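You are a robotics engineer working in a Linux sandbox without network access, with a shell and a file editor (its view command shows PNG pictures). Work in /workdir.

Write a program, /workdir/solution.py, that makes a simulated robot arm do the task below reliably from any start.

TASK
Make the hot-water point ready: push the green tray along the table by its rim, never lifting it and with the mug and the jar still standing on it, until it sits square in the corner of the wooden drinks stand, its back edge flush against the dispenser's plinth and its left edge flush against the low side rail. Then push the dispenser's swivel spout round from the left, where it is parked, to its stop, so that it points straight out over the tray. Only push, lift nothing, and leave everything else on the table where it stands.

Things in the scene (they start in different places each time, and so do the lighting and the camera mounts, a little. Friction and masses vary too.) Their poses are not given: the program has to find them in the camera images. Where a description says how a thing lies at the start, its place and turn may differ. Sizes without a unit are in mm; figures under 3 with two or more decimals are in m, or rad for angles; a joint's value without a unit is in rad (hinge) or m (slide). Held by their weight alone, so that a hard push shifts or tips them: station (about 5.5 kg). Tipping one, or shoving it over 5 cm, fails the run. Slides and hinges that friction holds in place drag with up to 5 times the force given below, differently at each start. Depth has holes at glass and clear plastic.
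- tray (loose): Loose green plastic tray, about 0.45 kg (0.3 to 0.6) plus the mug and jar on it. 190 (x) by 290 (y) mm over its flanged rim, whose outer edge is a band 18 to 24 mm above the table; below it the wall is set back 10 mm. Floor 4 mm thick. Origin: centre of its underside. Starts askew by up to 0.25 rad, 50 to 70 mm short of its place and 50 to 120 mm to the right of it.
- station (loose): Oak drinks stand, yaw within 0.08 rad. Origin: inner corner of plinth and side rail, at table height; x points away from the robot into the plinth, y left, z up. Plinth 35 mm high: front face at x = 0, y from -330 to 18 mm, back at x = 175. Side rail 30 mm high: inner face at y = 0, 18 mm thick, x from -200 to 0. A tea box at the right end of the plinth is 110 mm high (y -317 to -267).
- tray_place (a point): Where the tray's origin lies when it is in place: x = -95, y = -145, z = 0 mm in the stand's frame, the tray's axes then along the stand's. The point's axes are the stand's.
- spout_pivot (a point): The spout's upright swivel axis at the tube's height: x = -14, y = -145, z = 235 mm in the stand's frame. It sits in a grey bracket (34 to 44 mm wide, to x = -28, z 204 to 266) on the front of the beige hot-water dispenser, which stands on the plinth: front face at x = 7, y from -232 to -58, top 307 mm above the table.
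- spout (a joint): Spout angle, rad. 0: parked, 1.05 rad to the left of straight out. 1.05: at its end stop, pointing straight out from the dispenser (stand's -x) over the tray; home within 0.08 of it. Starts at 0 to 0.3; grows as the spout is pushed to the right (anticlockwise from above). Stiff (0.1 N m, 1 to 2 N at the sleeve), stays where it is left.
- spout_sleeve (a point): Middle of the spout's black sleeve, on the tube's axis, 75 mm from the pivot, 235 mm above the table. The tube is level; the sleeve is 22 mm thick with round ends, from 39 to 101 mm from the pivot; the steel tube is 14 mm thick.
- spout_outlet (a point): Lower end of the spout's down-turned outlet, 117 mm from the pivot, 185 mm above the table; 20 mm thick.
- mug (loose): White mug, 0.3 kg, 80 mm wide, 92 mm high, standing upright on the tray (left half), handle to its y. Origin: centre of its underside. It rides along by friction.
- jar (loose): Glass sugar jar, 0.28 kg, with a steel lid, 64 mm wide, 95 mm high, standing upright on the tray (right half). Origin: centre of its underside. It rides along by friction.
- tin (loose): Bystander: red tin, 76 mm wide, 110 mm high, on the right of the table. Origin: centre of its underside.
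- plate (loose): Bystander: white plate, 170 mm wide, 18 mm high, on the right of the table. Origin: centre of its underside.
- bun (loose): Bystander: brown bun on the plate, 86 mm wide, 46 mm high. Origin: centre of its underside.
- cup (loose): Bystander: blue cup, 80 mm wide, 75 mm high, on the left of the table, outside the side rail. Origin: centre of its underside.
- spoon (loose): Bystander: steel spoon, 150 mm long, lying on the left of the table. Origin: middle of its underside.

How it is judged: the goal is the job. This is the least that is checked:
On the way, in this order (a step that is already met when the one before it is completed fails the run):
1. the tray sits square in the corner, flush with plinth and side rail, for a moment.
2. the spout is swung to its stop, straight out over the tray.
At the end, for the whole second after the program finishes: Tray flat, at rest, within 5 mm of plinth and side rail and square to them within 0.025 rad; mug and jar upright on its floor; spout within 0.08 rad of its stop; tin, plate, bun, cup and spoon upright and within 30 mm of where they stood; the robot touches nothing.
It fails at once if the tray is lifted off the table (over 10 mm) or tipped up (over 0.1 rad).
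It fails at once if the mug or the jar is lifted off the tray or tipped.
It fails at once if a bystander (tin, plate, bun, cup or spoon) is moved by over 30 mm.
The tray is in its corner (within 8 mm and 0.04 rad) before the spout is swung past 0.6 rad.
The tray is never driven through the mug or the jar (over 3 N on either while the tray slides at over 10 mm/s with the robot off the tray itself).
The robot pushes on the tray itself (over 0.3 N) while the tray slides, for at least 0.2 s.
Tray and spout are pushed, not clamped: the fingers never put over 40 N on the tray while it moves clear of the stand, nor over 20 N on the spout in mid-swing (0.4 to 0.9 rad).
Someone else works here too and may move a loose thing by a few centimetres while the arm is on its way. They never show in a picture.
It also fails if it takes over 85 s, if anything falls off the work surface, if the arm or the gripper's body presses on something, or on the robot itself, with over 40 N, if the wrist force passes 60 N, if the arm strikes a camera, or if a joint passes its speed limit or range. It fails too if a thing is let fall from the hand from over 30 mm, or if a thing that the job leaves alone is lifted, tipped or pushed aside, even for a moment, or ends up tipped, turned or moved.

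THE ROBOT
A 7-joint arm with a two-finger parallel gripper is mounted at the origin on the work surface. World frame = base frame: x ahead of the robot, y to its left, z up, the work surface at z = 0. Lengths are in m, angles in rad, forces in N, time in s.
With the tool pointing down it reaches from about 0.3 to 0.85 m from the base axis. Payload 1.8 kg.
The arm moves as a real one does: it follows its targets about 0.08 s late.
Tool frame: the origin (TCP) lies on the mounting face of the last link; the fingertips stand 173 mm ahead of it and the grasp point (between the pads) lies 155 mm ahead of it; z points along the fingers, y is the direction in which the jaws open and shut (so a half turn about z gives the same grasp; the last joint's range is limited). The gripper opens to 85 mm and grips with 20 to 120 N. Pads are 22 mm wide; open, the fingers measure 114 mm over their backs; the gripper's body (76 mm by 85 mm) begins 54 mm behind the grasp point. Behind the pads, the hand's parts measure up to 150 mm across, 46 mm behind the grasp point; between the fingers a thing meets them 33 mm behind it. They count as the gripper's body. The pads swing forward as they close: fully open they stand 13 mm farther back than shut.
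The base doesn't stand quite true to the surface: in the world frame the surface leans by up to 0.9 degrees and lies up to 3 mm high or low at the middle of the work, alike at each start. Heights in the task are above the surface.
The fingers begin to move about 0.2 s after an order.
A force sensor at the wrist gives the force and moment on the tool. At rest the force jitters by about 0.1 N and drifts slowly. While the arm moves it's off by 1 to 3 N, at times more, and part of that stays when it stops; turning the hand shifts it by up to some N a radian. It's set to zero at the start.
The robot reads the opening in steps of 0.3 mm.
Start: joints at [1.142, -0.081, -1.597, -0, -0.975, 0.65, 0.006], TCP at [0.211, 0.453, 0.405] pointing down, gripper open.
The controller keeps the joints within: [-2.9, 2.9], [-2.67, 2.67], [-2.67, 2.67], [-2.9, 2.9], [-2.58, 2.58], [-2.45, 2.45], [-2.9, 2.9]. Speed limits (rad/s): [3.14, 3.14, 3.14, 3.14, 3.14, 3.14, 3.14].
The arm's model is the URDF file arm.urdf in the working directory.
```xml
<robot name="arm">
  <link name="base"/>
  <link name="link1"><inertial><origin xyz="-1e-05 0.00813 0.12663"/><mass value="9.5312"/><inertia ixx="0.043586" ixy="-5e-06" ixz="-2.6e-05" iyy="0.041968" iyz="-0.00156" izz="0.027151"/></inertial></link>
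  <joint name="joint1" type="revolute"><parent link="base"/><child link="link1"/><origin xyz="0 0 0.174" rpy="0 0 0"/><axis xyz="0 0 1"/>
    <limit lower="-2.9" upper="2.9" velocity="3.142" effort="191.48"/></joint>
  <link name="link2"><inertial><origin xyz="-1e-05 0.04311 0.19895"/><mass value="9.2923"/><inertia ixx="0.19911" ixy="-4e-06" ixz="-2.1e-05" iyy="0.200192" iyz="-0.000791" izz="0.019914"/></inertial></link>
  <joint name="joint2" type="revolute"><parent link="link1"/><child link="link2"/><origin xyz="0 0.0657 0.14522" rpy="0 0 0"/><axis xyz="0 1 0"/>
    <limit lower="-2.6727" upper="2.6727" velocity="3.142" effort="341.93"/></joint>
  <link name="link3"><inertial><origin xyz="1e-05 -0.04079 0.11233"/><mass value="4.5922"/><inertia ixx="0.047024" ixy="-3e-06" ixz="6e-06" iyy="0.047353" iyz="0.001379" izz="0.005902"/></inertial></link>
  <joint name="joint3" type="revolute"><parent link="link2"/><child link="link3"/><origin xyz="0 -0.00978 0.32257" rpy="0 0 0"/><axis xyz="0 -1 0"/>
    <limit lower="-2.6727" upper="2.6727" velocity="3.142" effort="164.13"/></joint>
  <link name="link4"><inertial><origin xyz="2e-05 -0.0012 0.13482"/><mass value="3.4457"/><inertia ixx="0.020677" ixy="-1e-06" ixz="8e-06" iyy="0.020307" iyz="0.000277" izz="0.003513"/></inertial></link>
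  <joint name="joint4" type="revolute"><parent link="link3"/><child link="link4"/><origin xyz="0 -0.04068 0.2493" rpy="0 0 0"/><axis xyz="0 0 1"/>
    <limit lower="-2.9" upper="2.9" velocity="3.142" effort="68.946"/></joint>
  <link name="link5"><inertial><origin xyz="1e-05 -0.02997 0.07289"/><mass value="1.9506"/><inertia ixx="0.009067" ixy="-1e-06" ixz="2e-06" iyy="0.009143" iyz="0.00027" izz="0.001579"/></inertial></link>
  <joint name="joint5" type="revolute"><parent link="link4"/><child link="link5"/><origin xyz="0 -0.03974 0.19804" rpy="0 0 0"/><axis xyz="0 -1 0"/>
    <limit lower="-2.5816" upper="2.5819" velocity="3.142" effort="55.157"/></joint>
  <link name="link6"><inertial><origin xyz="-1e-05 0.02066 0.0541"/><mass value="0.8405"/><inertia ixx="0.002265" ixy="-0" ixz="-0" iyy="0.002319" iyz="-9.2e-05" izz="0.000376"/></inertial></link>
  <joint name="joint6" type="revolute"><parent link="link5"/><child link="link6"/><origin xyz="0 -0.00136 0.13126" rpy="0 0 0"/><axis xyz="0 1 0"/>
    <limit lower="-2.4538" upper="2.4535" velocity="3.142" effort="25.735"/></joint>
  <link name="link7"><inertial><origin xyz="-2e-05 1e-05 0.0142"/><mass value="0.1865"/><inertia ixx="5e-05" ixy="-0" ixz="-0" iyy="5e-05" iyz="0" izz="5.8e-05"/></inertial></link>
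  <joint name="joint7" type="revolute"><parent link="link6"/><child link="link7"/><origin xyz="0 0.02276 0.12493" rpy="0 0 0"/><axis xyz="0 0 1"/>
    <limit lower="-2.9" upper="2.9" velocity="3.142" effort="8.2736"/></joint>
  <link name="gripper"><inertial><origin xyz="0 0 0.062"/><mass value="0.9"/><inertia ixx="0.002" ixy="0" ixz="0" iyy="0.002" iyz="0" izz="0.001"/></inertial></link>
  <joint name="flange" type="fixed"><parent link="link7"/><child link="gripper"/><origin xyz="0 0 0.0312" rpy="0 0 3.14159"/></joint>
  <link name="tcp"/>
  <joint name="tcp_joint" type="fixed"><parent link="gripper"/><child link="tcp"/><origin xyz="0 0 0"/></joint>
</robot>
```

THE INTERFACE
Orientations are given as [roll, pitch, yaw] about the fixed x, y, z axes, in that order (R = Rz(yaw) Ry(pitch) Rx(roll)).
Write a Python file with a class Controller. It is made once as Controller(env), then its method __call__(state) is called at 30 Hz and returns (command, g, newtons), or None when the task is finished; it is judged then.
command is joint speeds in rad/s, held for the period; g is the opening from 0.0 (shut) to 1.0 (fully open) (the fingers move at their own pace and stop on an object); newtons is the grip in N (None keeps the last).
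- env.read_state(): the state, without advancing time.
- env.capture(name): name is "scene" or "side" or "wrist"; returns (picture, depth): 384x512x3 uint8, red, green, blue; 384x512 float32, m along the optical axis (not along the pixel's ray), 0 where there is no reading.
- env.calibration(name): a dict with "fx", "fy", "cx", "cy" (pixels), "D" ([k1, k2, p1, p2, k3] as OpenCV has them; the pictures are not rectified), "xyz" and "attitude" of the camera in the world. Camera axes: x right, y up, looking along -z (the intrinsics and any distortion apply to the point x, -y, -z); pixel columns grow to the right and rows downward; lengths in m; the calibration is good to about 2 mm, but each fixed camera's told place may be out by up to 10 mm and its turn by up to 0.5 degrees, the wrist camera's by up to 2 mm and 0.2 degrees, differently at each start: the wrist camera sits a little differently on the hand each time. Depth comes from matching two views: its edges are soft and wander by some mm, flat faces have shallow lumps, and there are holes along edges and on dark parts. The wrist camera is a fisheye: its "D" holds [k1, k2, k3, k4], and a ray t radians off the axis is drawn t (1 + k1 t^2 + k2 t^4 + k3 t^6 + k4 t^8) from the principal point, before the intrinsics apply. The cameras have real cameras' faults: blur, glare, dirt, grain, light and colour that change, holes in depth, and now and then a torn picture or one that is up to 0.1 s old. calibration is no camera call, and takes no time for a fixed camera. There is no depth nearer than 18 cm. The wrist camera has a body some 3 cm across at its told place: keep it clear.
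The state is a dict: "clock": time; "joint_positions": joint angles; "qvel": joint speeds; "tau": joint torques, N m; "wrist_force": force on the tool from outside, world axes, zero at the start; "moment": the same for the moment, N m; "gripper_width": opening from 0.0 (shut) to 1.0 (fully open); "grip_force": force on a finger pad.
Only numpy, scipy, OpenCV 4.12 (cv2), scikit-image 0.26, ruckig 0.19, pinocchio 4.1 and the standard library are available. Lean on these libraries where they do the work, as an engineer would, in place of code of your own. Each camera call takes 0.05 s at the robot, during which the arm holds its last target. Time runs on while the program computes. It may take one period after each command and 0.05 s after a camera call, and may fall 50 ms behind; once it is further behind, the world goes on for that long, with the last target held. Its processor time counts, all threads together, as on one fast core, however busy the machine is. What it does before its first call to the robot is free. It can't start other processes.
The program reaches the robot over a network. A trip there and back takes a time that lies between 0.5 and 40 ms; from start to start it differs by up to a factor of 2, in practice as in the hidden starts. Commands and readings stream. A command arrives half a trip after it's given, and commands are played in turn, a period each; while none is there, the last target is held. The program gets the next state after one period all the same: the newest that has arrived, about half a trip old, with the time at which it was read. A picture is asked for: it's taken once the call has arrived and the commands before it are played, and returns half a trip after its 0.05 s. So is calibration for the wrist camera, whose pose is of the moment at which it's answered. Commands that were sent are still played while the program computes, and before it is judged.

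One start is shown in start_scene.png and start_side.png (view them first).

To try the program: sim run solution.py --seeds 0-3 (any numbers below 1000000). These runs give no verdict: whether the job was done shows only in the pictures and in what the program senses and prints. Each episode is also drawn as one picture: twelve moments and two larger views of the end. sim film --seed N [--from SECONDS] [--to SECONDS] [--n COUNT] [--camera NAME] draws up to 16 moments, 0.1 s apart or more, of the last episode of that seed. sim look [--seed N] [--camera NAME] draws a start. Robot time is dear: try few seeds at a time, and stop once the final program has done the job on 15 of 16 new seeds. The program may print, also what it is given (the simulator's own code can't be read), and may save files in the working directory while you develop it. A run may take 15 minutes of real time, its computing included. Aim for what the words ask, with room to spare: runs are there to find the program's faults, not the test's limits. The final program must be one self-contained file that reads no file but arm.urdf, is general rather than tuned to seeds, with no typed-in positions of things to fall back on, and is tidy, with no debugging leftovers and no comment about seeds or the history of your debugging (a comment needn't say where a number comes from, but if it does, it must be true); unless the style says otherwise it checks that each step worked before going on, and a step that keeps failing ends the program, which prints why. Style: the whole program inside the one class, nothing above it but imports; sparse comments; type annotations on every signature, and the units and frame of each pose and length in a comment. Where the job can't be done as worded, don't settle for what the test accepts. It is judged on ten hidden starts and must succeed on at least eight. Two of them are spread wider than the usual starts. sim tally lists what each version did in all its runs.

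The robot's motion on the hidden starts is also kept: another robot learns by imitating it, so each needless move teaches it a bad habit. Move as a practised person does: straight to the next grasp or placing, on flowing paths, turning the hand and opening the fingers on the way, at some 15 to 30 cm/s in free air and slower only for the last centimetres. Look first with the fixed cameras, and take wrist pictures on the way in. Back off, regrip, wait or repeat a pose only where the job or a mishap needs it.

View /workdir/start_scene.png

View /workdir/start_side.png

```bash
cd /workdir; ls -la; cat arm.urdf | head -50; sim --help; sim run --help; sim look --help; nproc; python -V
```

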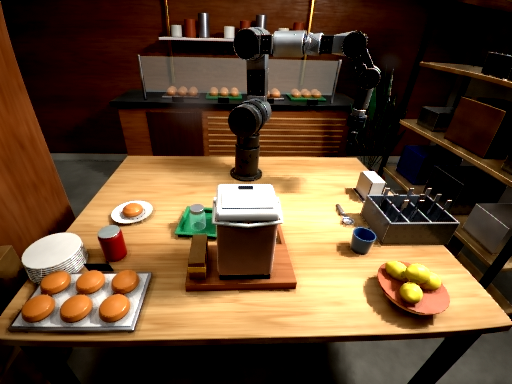

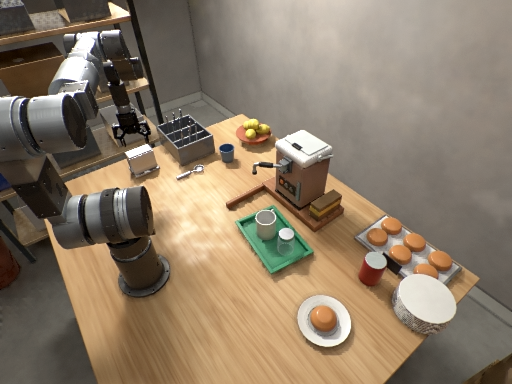

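```text
total 512
drwxr-xr-x  3 agent agent   4096 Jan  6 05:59 .
drwxr-xr-x 23 root  root    4096 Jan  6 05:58 ..
-rw-r--r--  1 agent agent   3490 Jan  1  1970 arm.urdf
drwxr-xr-x  2 agent agent   4096 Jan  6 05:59 pics
-rw-r--r--  1 agent agent 220349 Jan  1  1970 start_scene.png
-rw-r--r--  1 agent agent 284481 Jan  1  1970 start_side.png
<robot name="arm">
  <link name="base"/>
  <link name="link1"><inertial><origin xyz="-1e-05 0.00813 0.12663"/><mass value="9.5312"/><inertia ixx="0.043586" ixy="-5e-06" ixz="-2.6e-05" iyy="0.041968" iyz="-0.00156" izz="0.027151"/></inertial></link>
  <joint name="joint1" type="revolute"><parent link="base"/><child link="link1"/><origin xyz="0 0 0.174" rpy="0 0 0"/><axis xyz="0 0 1"/>
    <limit lower="-2.9" upper="2.9" velocity="3.142" effort="191.48"/></joint>
  <link name="link2"><inertial><origin xyz="-1e-05 0.04311 0.19895"/><mass value="9.2923"/><inertia ixx="0.19911" ixy="-4e-06" ixz="-2.1e-05" iyy="0.200192" iyz="-0.000791" izz="0.019914"/></inertial></link>
  <joint name="joint2" type="revolute"><parent link="link1"/><child link="link2"/><origin xyz="0 0.0657 0.14522" rpy="0 0 0"/><axis xyz="0 1 0"/>
    <limit lower="-2.6727" upper="2.6727" velocity="3.142" effort="341.93"/></joint>
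  <link name="link3"><inertial><origin xyz="1e-05 -0.04079 0.11233"/><mass value="4.5922"/><inertia ixx="0.047024" ixy="-3e-06" ixz="6e-06" iyy="0.047353" iyz="0.001379" izz="0.005902"/></inertial></link>
  <joint name="joint3" type="revolute"><parent link="link2"/><child link="link3"/><origin xyz="0 -0.00978 0.32257" rpy="0 0 0"/><axis xyz="0 -1 0"/>
    <limit lower="-2.6727" upper="2.6727" velocity="3.142" effort="164.13"/></joint>
  <link name="link4"><inertial><origin xyz="2e-05 -0.0012 0.13482"/><mass value="3.4457"/><inertia ixx="0.020677" ixy="-1e-06" ixz="8e-06" iyy="0.020307" iyz="0.000277" izz="0.003513"/></inertial></link>
  <joint name="joint4" type="revolute"><parent link="link3"/><child link="link4"/><origin xyz="0 -0.04068 0.2493" rpy="0 0 0"/><axis xyz="0 0 1"/>
    <limit lower="-2.9" upper="2.9" velocity="3.142" effort="68.946"/></joint>
  <link name="link5"><inertial><origin xyz="1e-05 -0.02997 0.07289"/><mass value="1.9506"/><inertia ixx="0.009067" ixy="-1e-06" ixz="2e-06" iyy="0.009143" iyz="0.00027" izz="0.001579"/></inertial></link>
  <joint name="joint5" type="revolute"><parent link="link4"/><child link="link5"/><origin xyz="0 -0.03974 0.19804" rpy="0 0 0"/><axis xyz="0 -1 0"/>
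    <limit lower="-2.5816" upper="2.5819" velocity="3.142" effort="55.157"/></joint>
  <link name="link6"><inertial><origin xyz="-1e-05 0.02066 0.0541"/><mass value="0.8405"/><inertia ixx="0.002265" ixy="-0" ixz="-0" iyy="0.002319" iyz="-9.2e-05" izz="0.000376"/></inertial></link>
  <joint name="joint6" type="revolute"><parent link="link5"/><child link="link6"/><origin xyz="0 -0.00136 0.13126" rpy="0 0 0"/><axis xyz="0 1 0"/>
    <limit lower="-2.4538" upper="2.4535" velocity="3.142" effort="25.735"/></joint>
  <link name="link7"><inertial><origin xyz="-2e-05 1e-05 0.0142"/><mass value="0.1865"/><inertia ixx="5e-05" ixy="-0" ixz="-0" iyy="5e-05" iyz="0" izz="5.8e-05"/></inertial></link>
  <joint name="joint7" type="revolute"><parent link="link6"/><child link="link7"/><origin xyz="0 0.02276 0.12493" rpy="0 0 0"/><axis xyz="0 0 1"/>
    <limit lower="-2.9" upper="2.9" velocity="3.142" effort="8.2736"/></joint>
  <link name="gripper"><inertial><origin xyz="0 0 0.062"/><mass value="0.9"/><inertia ixx="0.002" ixy="0" ixz="0" iyy="0.002" iyz="0" izz="0.001"/></inertial></link>
  <joint name="flange" type="fixed"><parent link="link7"/><child link="gripper"/><origin xyz="0 0 0.0312" rpy="0 0 3.14159"/></joint>
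  <link name="tcp"/>
  <joint name="tcp_joint" type="fixed"><parent link="gripper"/><child link="tcp"/><origin xyz="0 0 0"/></joint>
</robot>usage: sim [-h] {run,look,film,tally} ...

positional arguments:
  {run,look,film,tally}

options:
  -h, --help            show this help message and exit
usage: sim run [-h] [--seeds SEEDS] [--film] program

positional arguments:
  program

options:
  -h, --help     show this help message and exit
  --seeds SEEDS
  --film
usage: sim look [-h] [--seed SEED] [--camera CAMERA]

options:
  -h, --help       show this help message and exit
  --seed SEED
  --camera CAMERA
4
Python 3.13.15
```

```bash
cd /workdir; for s in 1 2 3; do sim look --seed $s --camera side; done; sim look --seed 1 --camera wrist; sim film --help; ls pics; pip list 2>/dev/null
```

```text
picture: /workdir/pics/look_1.png
picture: /workdir/pics/look_2.png
picture: /workdir/pics/look_3.png
picture: /workdir/pics/look_4.png
usage: sim film [-h] [--seed SEED] [--from START] [--to STOP] [--n N]
                [--camera CAMERA]

options:
  -h, --help       show this help message and exit
  --seed SEED
  --from START
  --to STOP
  --n N
  --camera CAMERA
look_1.png
look_2.png
look_3.png
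look_4.png
```

View /workdir/pics/look_1.png

View /workdir/pics/look_2.png

View /workdir/pics/look_3.png

View /workdir/pics/look_4.png

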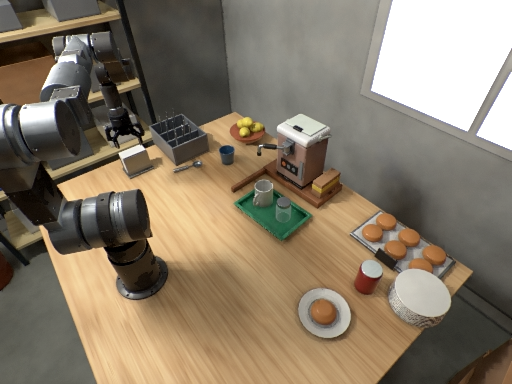

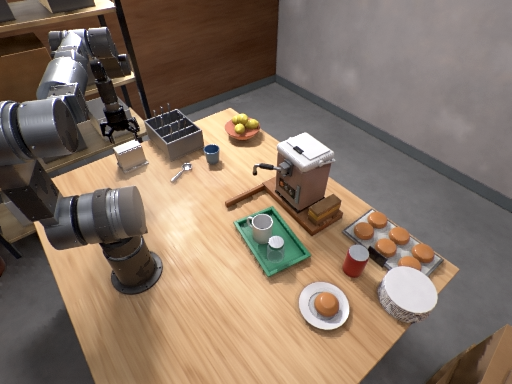

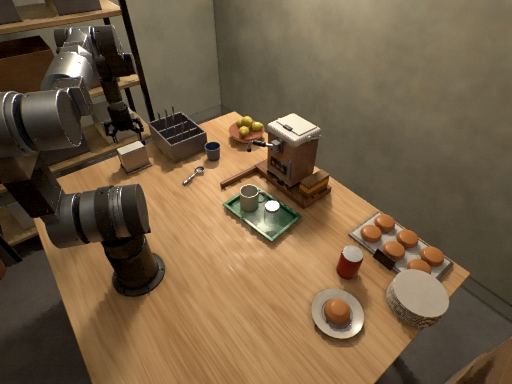

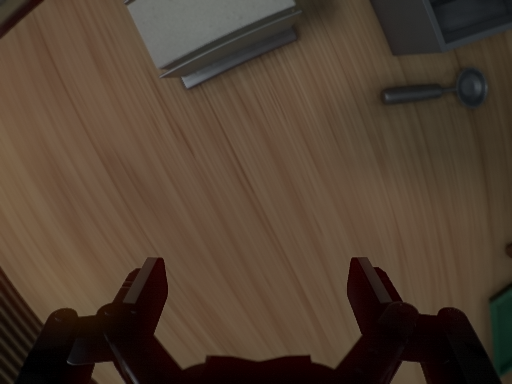

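```bash
cd /workdir; mkdir -p dev data; cat > dev/grab.py <<'E'
import pickle, time, numpy as np, os
class Controller:
    def __init__(s, env): s.env=env
    def __call__(s, st):
        d={'state':st}
        for n in ('scene','side','wrist'):
            d[n]=(s.env.capture(n), s.env.calibration(n))
            print(n, d[n][1], s.env.read_state()['clock'])
        print(st)
        k=len([f for f in os.listdir('/workdir/data') if f.startswith('g')])
        pickle.dump(d,open('/workdir/data/g%d_%d.pkl'%(k,int(abs(d['side'][1]['xyz'][0])*1e6)),'wb'))
        return None
E
sim run dev/grab.py --seeds 0-3; ls data
```

```text
seed 0: ran (1.48 s)
  peaks (forces smoothed over 0.04 s; joint_speed as a share of its limit): {'wrist_N': 0.12, 'joint_speed': 0.0}
  printed:
    scene {'fx': 259.456, 'fy': 258.392, 'cx': 240.532, 'cy': 197.212, 'D': array([ 0.023, -0.038,  0.   ,  0.   ,  0.   ]), 'xyz': array([ 1.30890302, -0.11607925,  0.7329328 ]), 'attitude': array([ 0.95644775, -0.01424076,  1.51783551])} 0.0583
    side {'fx': 313.576, 'fy': 313.208, 'cx': 259.348, 'cy': 194.332, 'D': array([-5.293e-02,  5.821e-02,  7.000e-05,  2.400e-04, -1.911e-02]), 'xyz': array([-0.02536767, -0.77202305,  0.980251  ]), 'attitude': array([ 8.10214048e-01, -6.14794383e-05, -6.49873509e-01])} 0.1167
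    wrist {'fx': 335.44000000000005, 'fy': 335.20000000000005, 'cx': 255.5, 'cy': 191.5, 'D': array([-0.012,  0.   ,  0.   ,  0.   ]), 'xyz': array([0.24311143, 0.53204679, 0.37149042]), 'attitude': array([-0.34086528,  0.00086457, -0.43360167])} 0.1833
    {'clock': 0.0, 'joint_positions': array([ 1.14211985e+00, -7.55287297e-02, -1.59722876e+00,  1.34756305e-03,
           -9.77359315e-01,  6.50385404e-01,  6.23886295e-03]), 'qvel': array([ 1.08005670e-04, -3.41740342e-04,  6.05579582e-04,  5.70215960e-04,
           -1.06300840e-03,  1.89407950e-03, -7.42890714e-06]), 'tau': array([-2.02248927e-02, -3.44177599e+01,  4.68946617e+01, -1.76493188e+00,
            2.24089940e+00,  2.63747634e-02,  3.79454630e-02]), 'wrist_force': array([0., 0., 0.]), 'moment': array([-0.00195474, -0.0012644 , -0.00294024]), 'grip_force': 0.0, 'gripper_width': 0.9985948477751755}
seed 1: ran (1.49 s)
  peaks (forces smoothed over 0.04 s; joint_speed as a share of its limit): {'wrist_N': 0.12, 'joint_speed': 0.0}
  printed:
    scene {'fx': 259.456, 'fy': 258.392, 'cx': 240.532, 'cy': 197.212, 'D': array([ 0.023, -0.038,  0.   ,  0.   ,  0.   ]), 'xyz': array([ 1.31347456, -0.13608864,  0.69062012]), 'attitude': array([ 0.98240491, -0.01576601,  1.48477058])} 0.0583
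    side {'fx': 313.576, 'fy': 313.208, 'cx': 259.348, 'cy': 194.332, 'D': array([-5.293e-02,  5.821e-02,  7.000e-05,  2.400e-04, -1.911e-02]), 'xyz': array([-0.02570622, -0.75819336,  0.99522714]), 'attitude': array([ 0.79811523,  0.02283375, -0.67629996])} 0.125
    wrist {'fx': 335.44000000000005, 'fy': 335.20000000000005, 'cx': 255.5, 'cy': 191.5, 'D': array([-0.012,  0.   ,  0.   ,  0.   ]), 'xyz': array([0.24309953, 0.53205395, 0.37149636]), 'attitude': array([-0.34085876,  0.00087724, -0.43357876])} 0.1917
    {'clock': 0.0, 'joint_positions': array([ 1.14214441e+00, -7.55062246e-02, -1.59726301e+00,  1.32311947e-03,
           -9.77352378e-01,  6.50450358e-01,  6.19032472e-03]), 'qvel': array([ 2.08841335e-04, -8.56538543e-05,  1.92117669e-03,  1.16675481e-03,
           -9.76450380e-04,  1.37066367e-03,  1.90126542e-04]), 'tau': array([-1.46866859e-02, -3.43765504e+01,  4.69144726e+01, -1.71587655e+00,
            2.27760831e+00,  4.22021056e-02,  3.73002328e-02]), 'wrist_force': array([0., 0., 0.]), 'moment': array([ 0.00290145, -0.00663839,  0.00196404]), 'grip_force': 0.0, 'gripper_width': 0.9985948477751755}
seed 2: ran (1.51 s)
  peaks (forces smoothed over 0.04 s; joint_speed as a share of its limit): {'wrist_N': 0.12, 'joint_speed': 0.0}
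  printed:
    scene {'fx': 259.456, 'fy': 258.392, 'cx': 240.532, 'cy': 197.212, 'D': array([ 0.023, -0.038,  0.   ,  0.   ,  0.   ]), 'xyz': array([ 1.32695003, -0.106598  ,  0.71480919]), 'attitude': array([0.96294937, 0.01021746, 1.52719655])} 0.0583
    side {'fx': 313.576, 'fy': 313.208, 'cx': 259.348, 'cy': 194.332, 'D': array([-5.293e-02,  5.821e-02,  7.000e-05,  2.400e-04, -1.911e-02]), 'xyz': array([-0.02835153, -0.75192346,  1.01772365]), 'attitude': array([ 0.78982055, -0.00699666, -0.67698698])} 0.1167
    wrist {'fx': 335.44000000000005, 'fy': 335.20000000000005, 'cx': 255.5, 'cy': 191.5, 'D': array([-0.012,  0.   ,  0.   ,  0.   ]), 'xyz': array([0.24309633, 0.53205394, 0.37150023]), 'attitude': array([-0.34085723,  0.00088035, -0.43357359])} 0.2
    {'clock': 0.0, 'joint_positions': array([ 1.14217746e+00, -7.55053841e-02, -1.59724721e+00,  1.34527307e-03,
           -9.77379096e-01,  6.50470059e-01,  6.20669033e-03]), 'qvel': array([ 1.22741951e-03,  1.89472675e-04,  1.58990344e-03,  6.75042670e-05,
           -1.06157447e-03,  1.01881776e-03, -2.30276707e-05]), 'tau': array([-2.09683282e-02, -3.44143761e+01,  4.68528817e+01, -1.76538138e+00,
            2.25218919e+00,  2.91715948e-02, -6.62914651e-03]), 'wrist_force': array([0., 0., 0.]), 'moment': array([ 0.00073072,  0.00381222, -0.00207628]), 'grip_force': 0.0, 'gripper_width': 0.9985948477751755}
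seed 3: ran (1.48 s)
  peaks (forces smoothed over 0.04 s; joint_speed as a share of its limit): {'wrist_N': 0.12, 'joint_speed': 0.0}
  printed:
    scene {'fx': 259.456, 'fy': 258.392, 'cx': 240.532, 'cy': 197.212, 'D': array([ 0.023, -0.038,  0.   ,  0.   ,  0.   ]), 'xyz': array([ 1.32747368, -0.12114388,  0.71629303]), 'attitude': array([0.95968946, 0.00184316, 1.51722051])} 0.0583
    side {'fx': 313.576, 'fy': 313.208, 'cx': 259.348, 'cy': 194.332, 'D': array([-5.293e-02,  5.821e-02,  7.000e-05,  2.400e-04, -1.911e-02]), 'xyz': array([-0.04591353, -0.74434902,  0.98296471]), 'attitude': array([ 0.8056739 , -0.01073143, -0.67475697])} 0.1167
    wrist {'fx': 335.44000000000005, 'fy': 335.20000000000005, 'cx': 255.5, 'cy': 191.5, 'D': array([-0.012,  0.   ,  0.   ,  0.   ]), 'xyz': array([0.24310367, 0.53205008, 0.37149402]), 'attitude': array([-0.34086097,  0.00087167, -0.43358875])} 0.1833
    {'clock': 0.0, 'joint_positions': array([ 1.14215364e+00, -7.55098026e-02, -1.59727174e+00,  1.34248236e-03,
           -9.77319328e-01,  6.50437419e-01,  6.21443378e-03]), 'qvel': array([ 0.00086748,  0.00032557,  0.00104058,  0.00022806, -0.00139565,
            0.00042768, -0.00011295]), 'tau': array([ 2.08700745e-02, -3.43967782e+01,  4.68743967e+01, -1.80301608e+00,
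            2.25111781e+00,  5.30906334e-02,  4.59008355e-02]), 'wrist_force': array([0., 0., 0.]), 'moment': array([-0.00193104, -0.0026845 , -0.00410507]), 'grip_force': 0.0, 'gripper_width': 0.9985948477751755}
4 run
g0_45913.pkl
g1_28351.pkl
g2_25706.pkl
g3_25367.pkl
```

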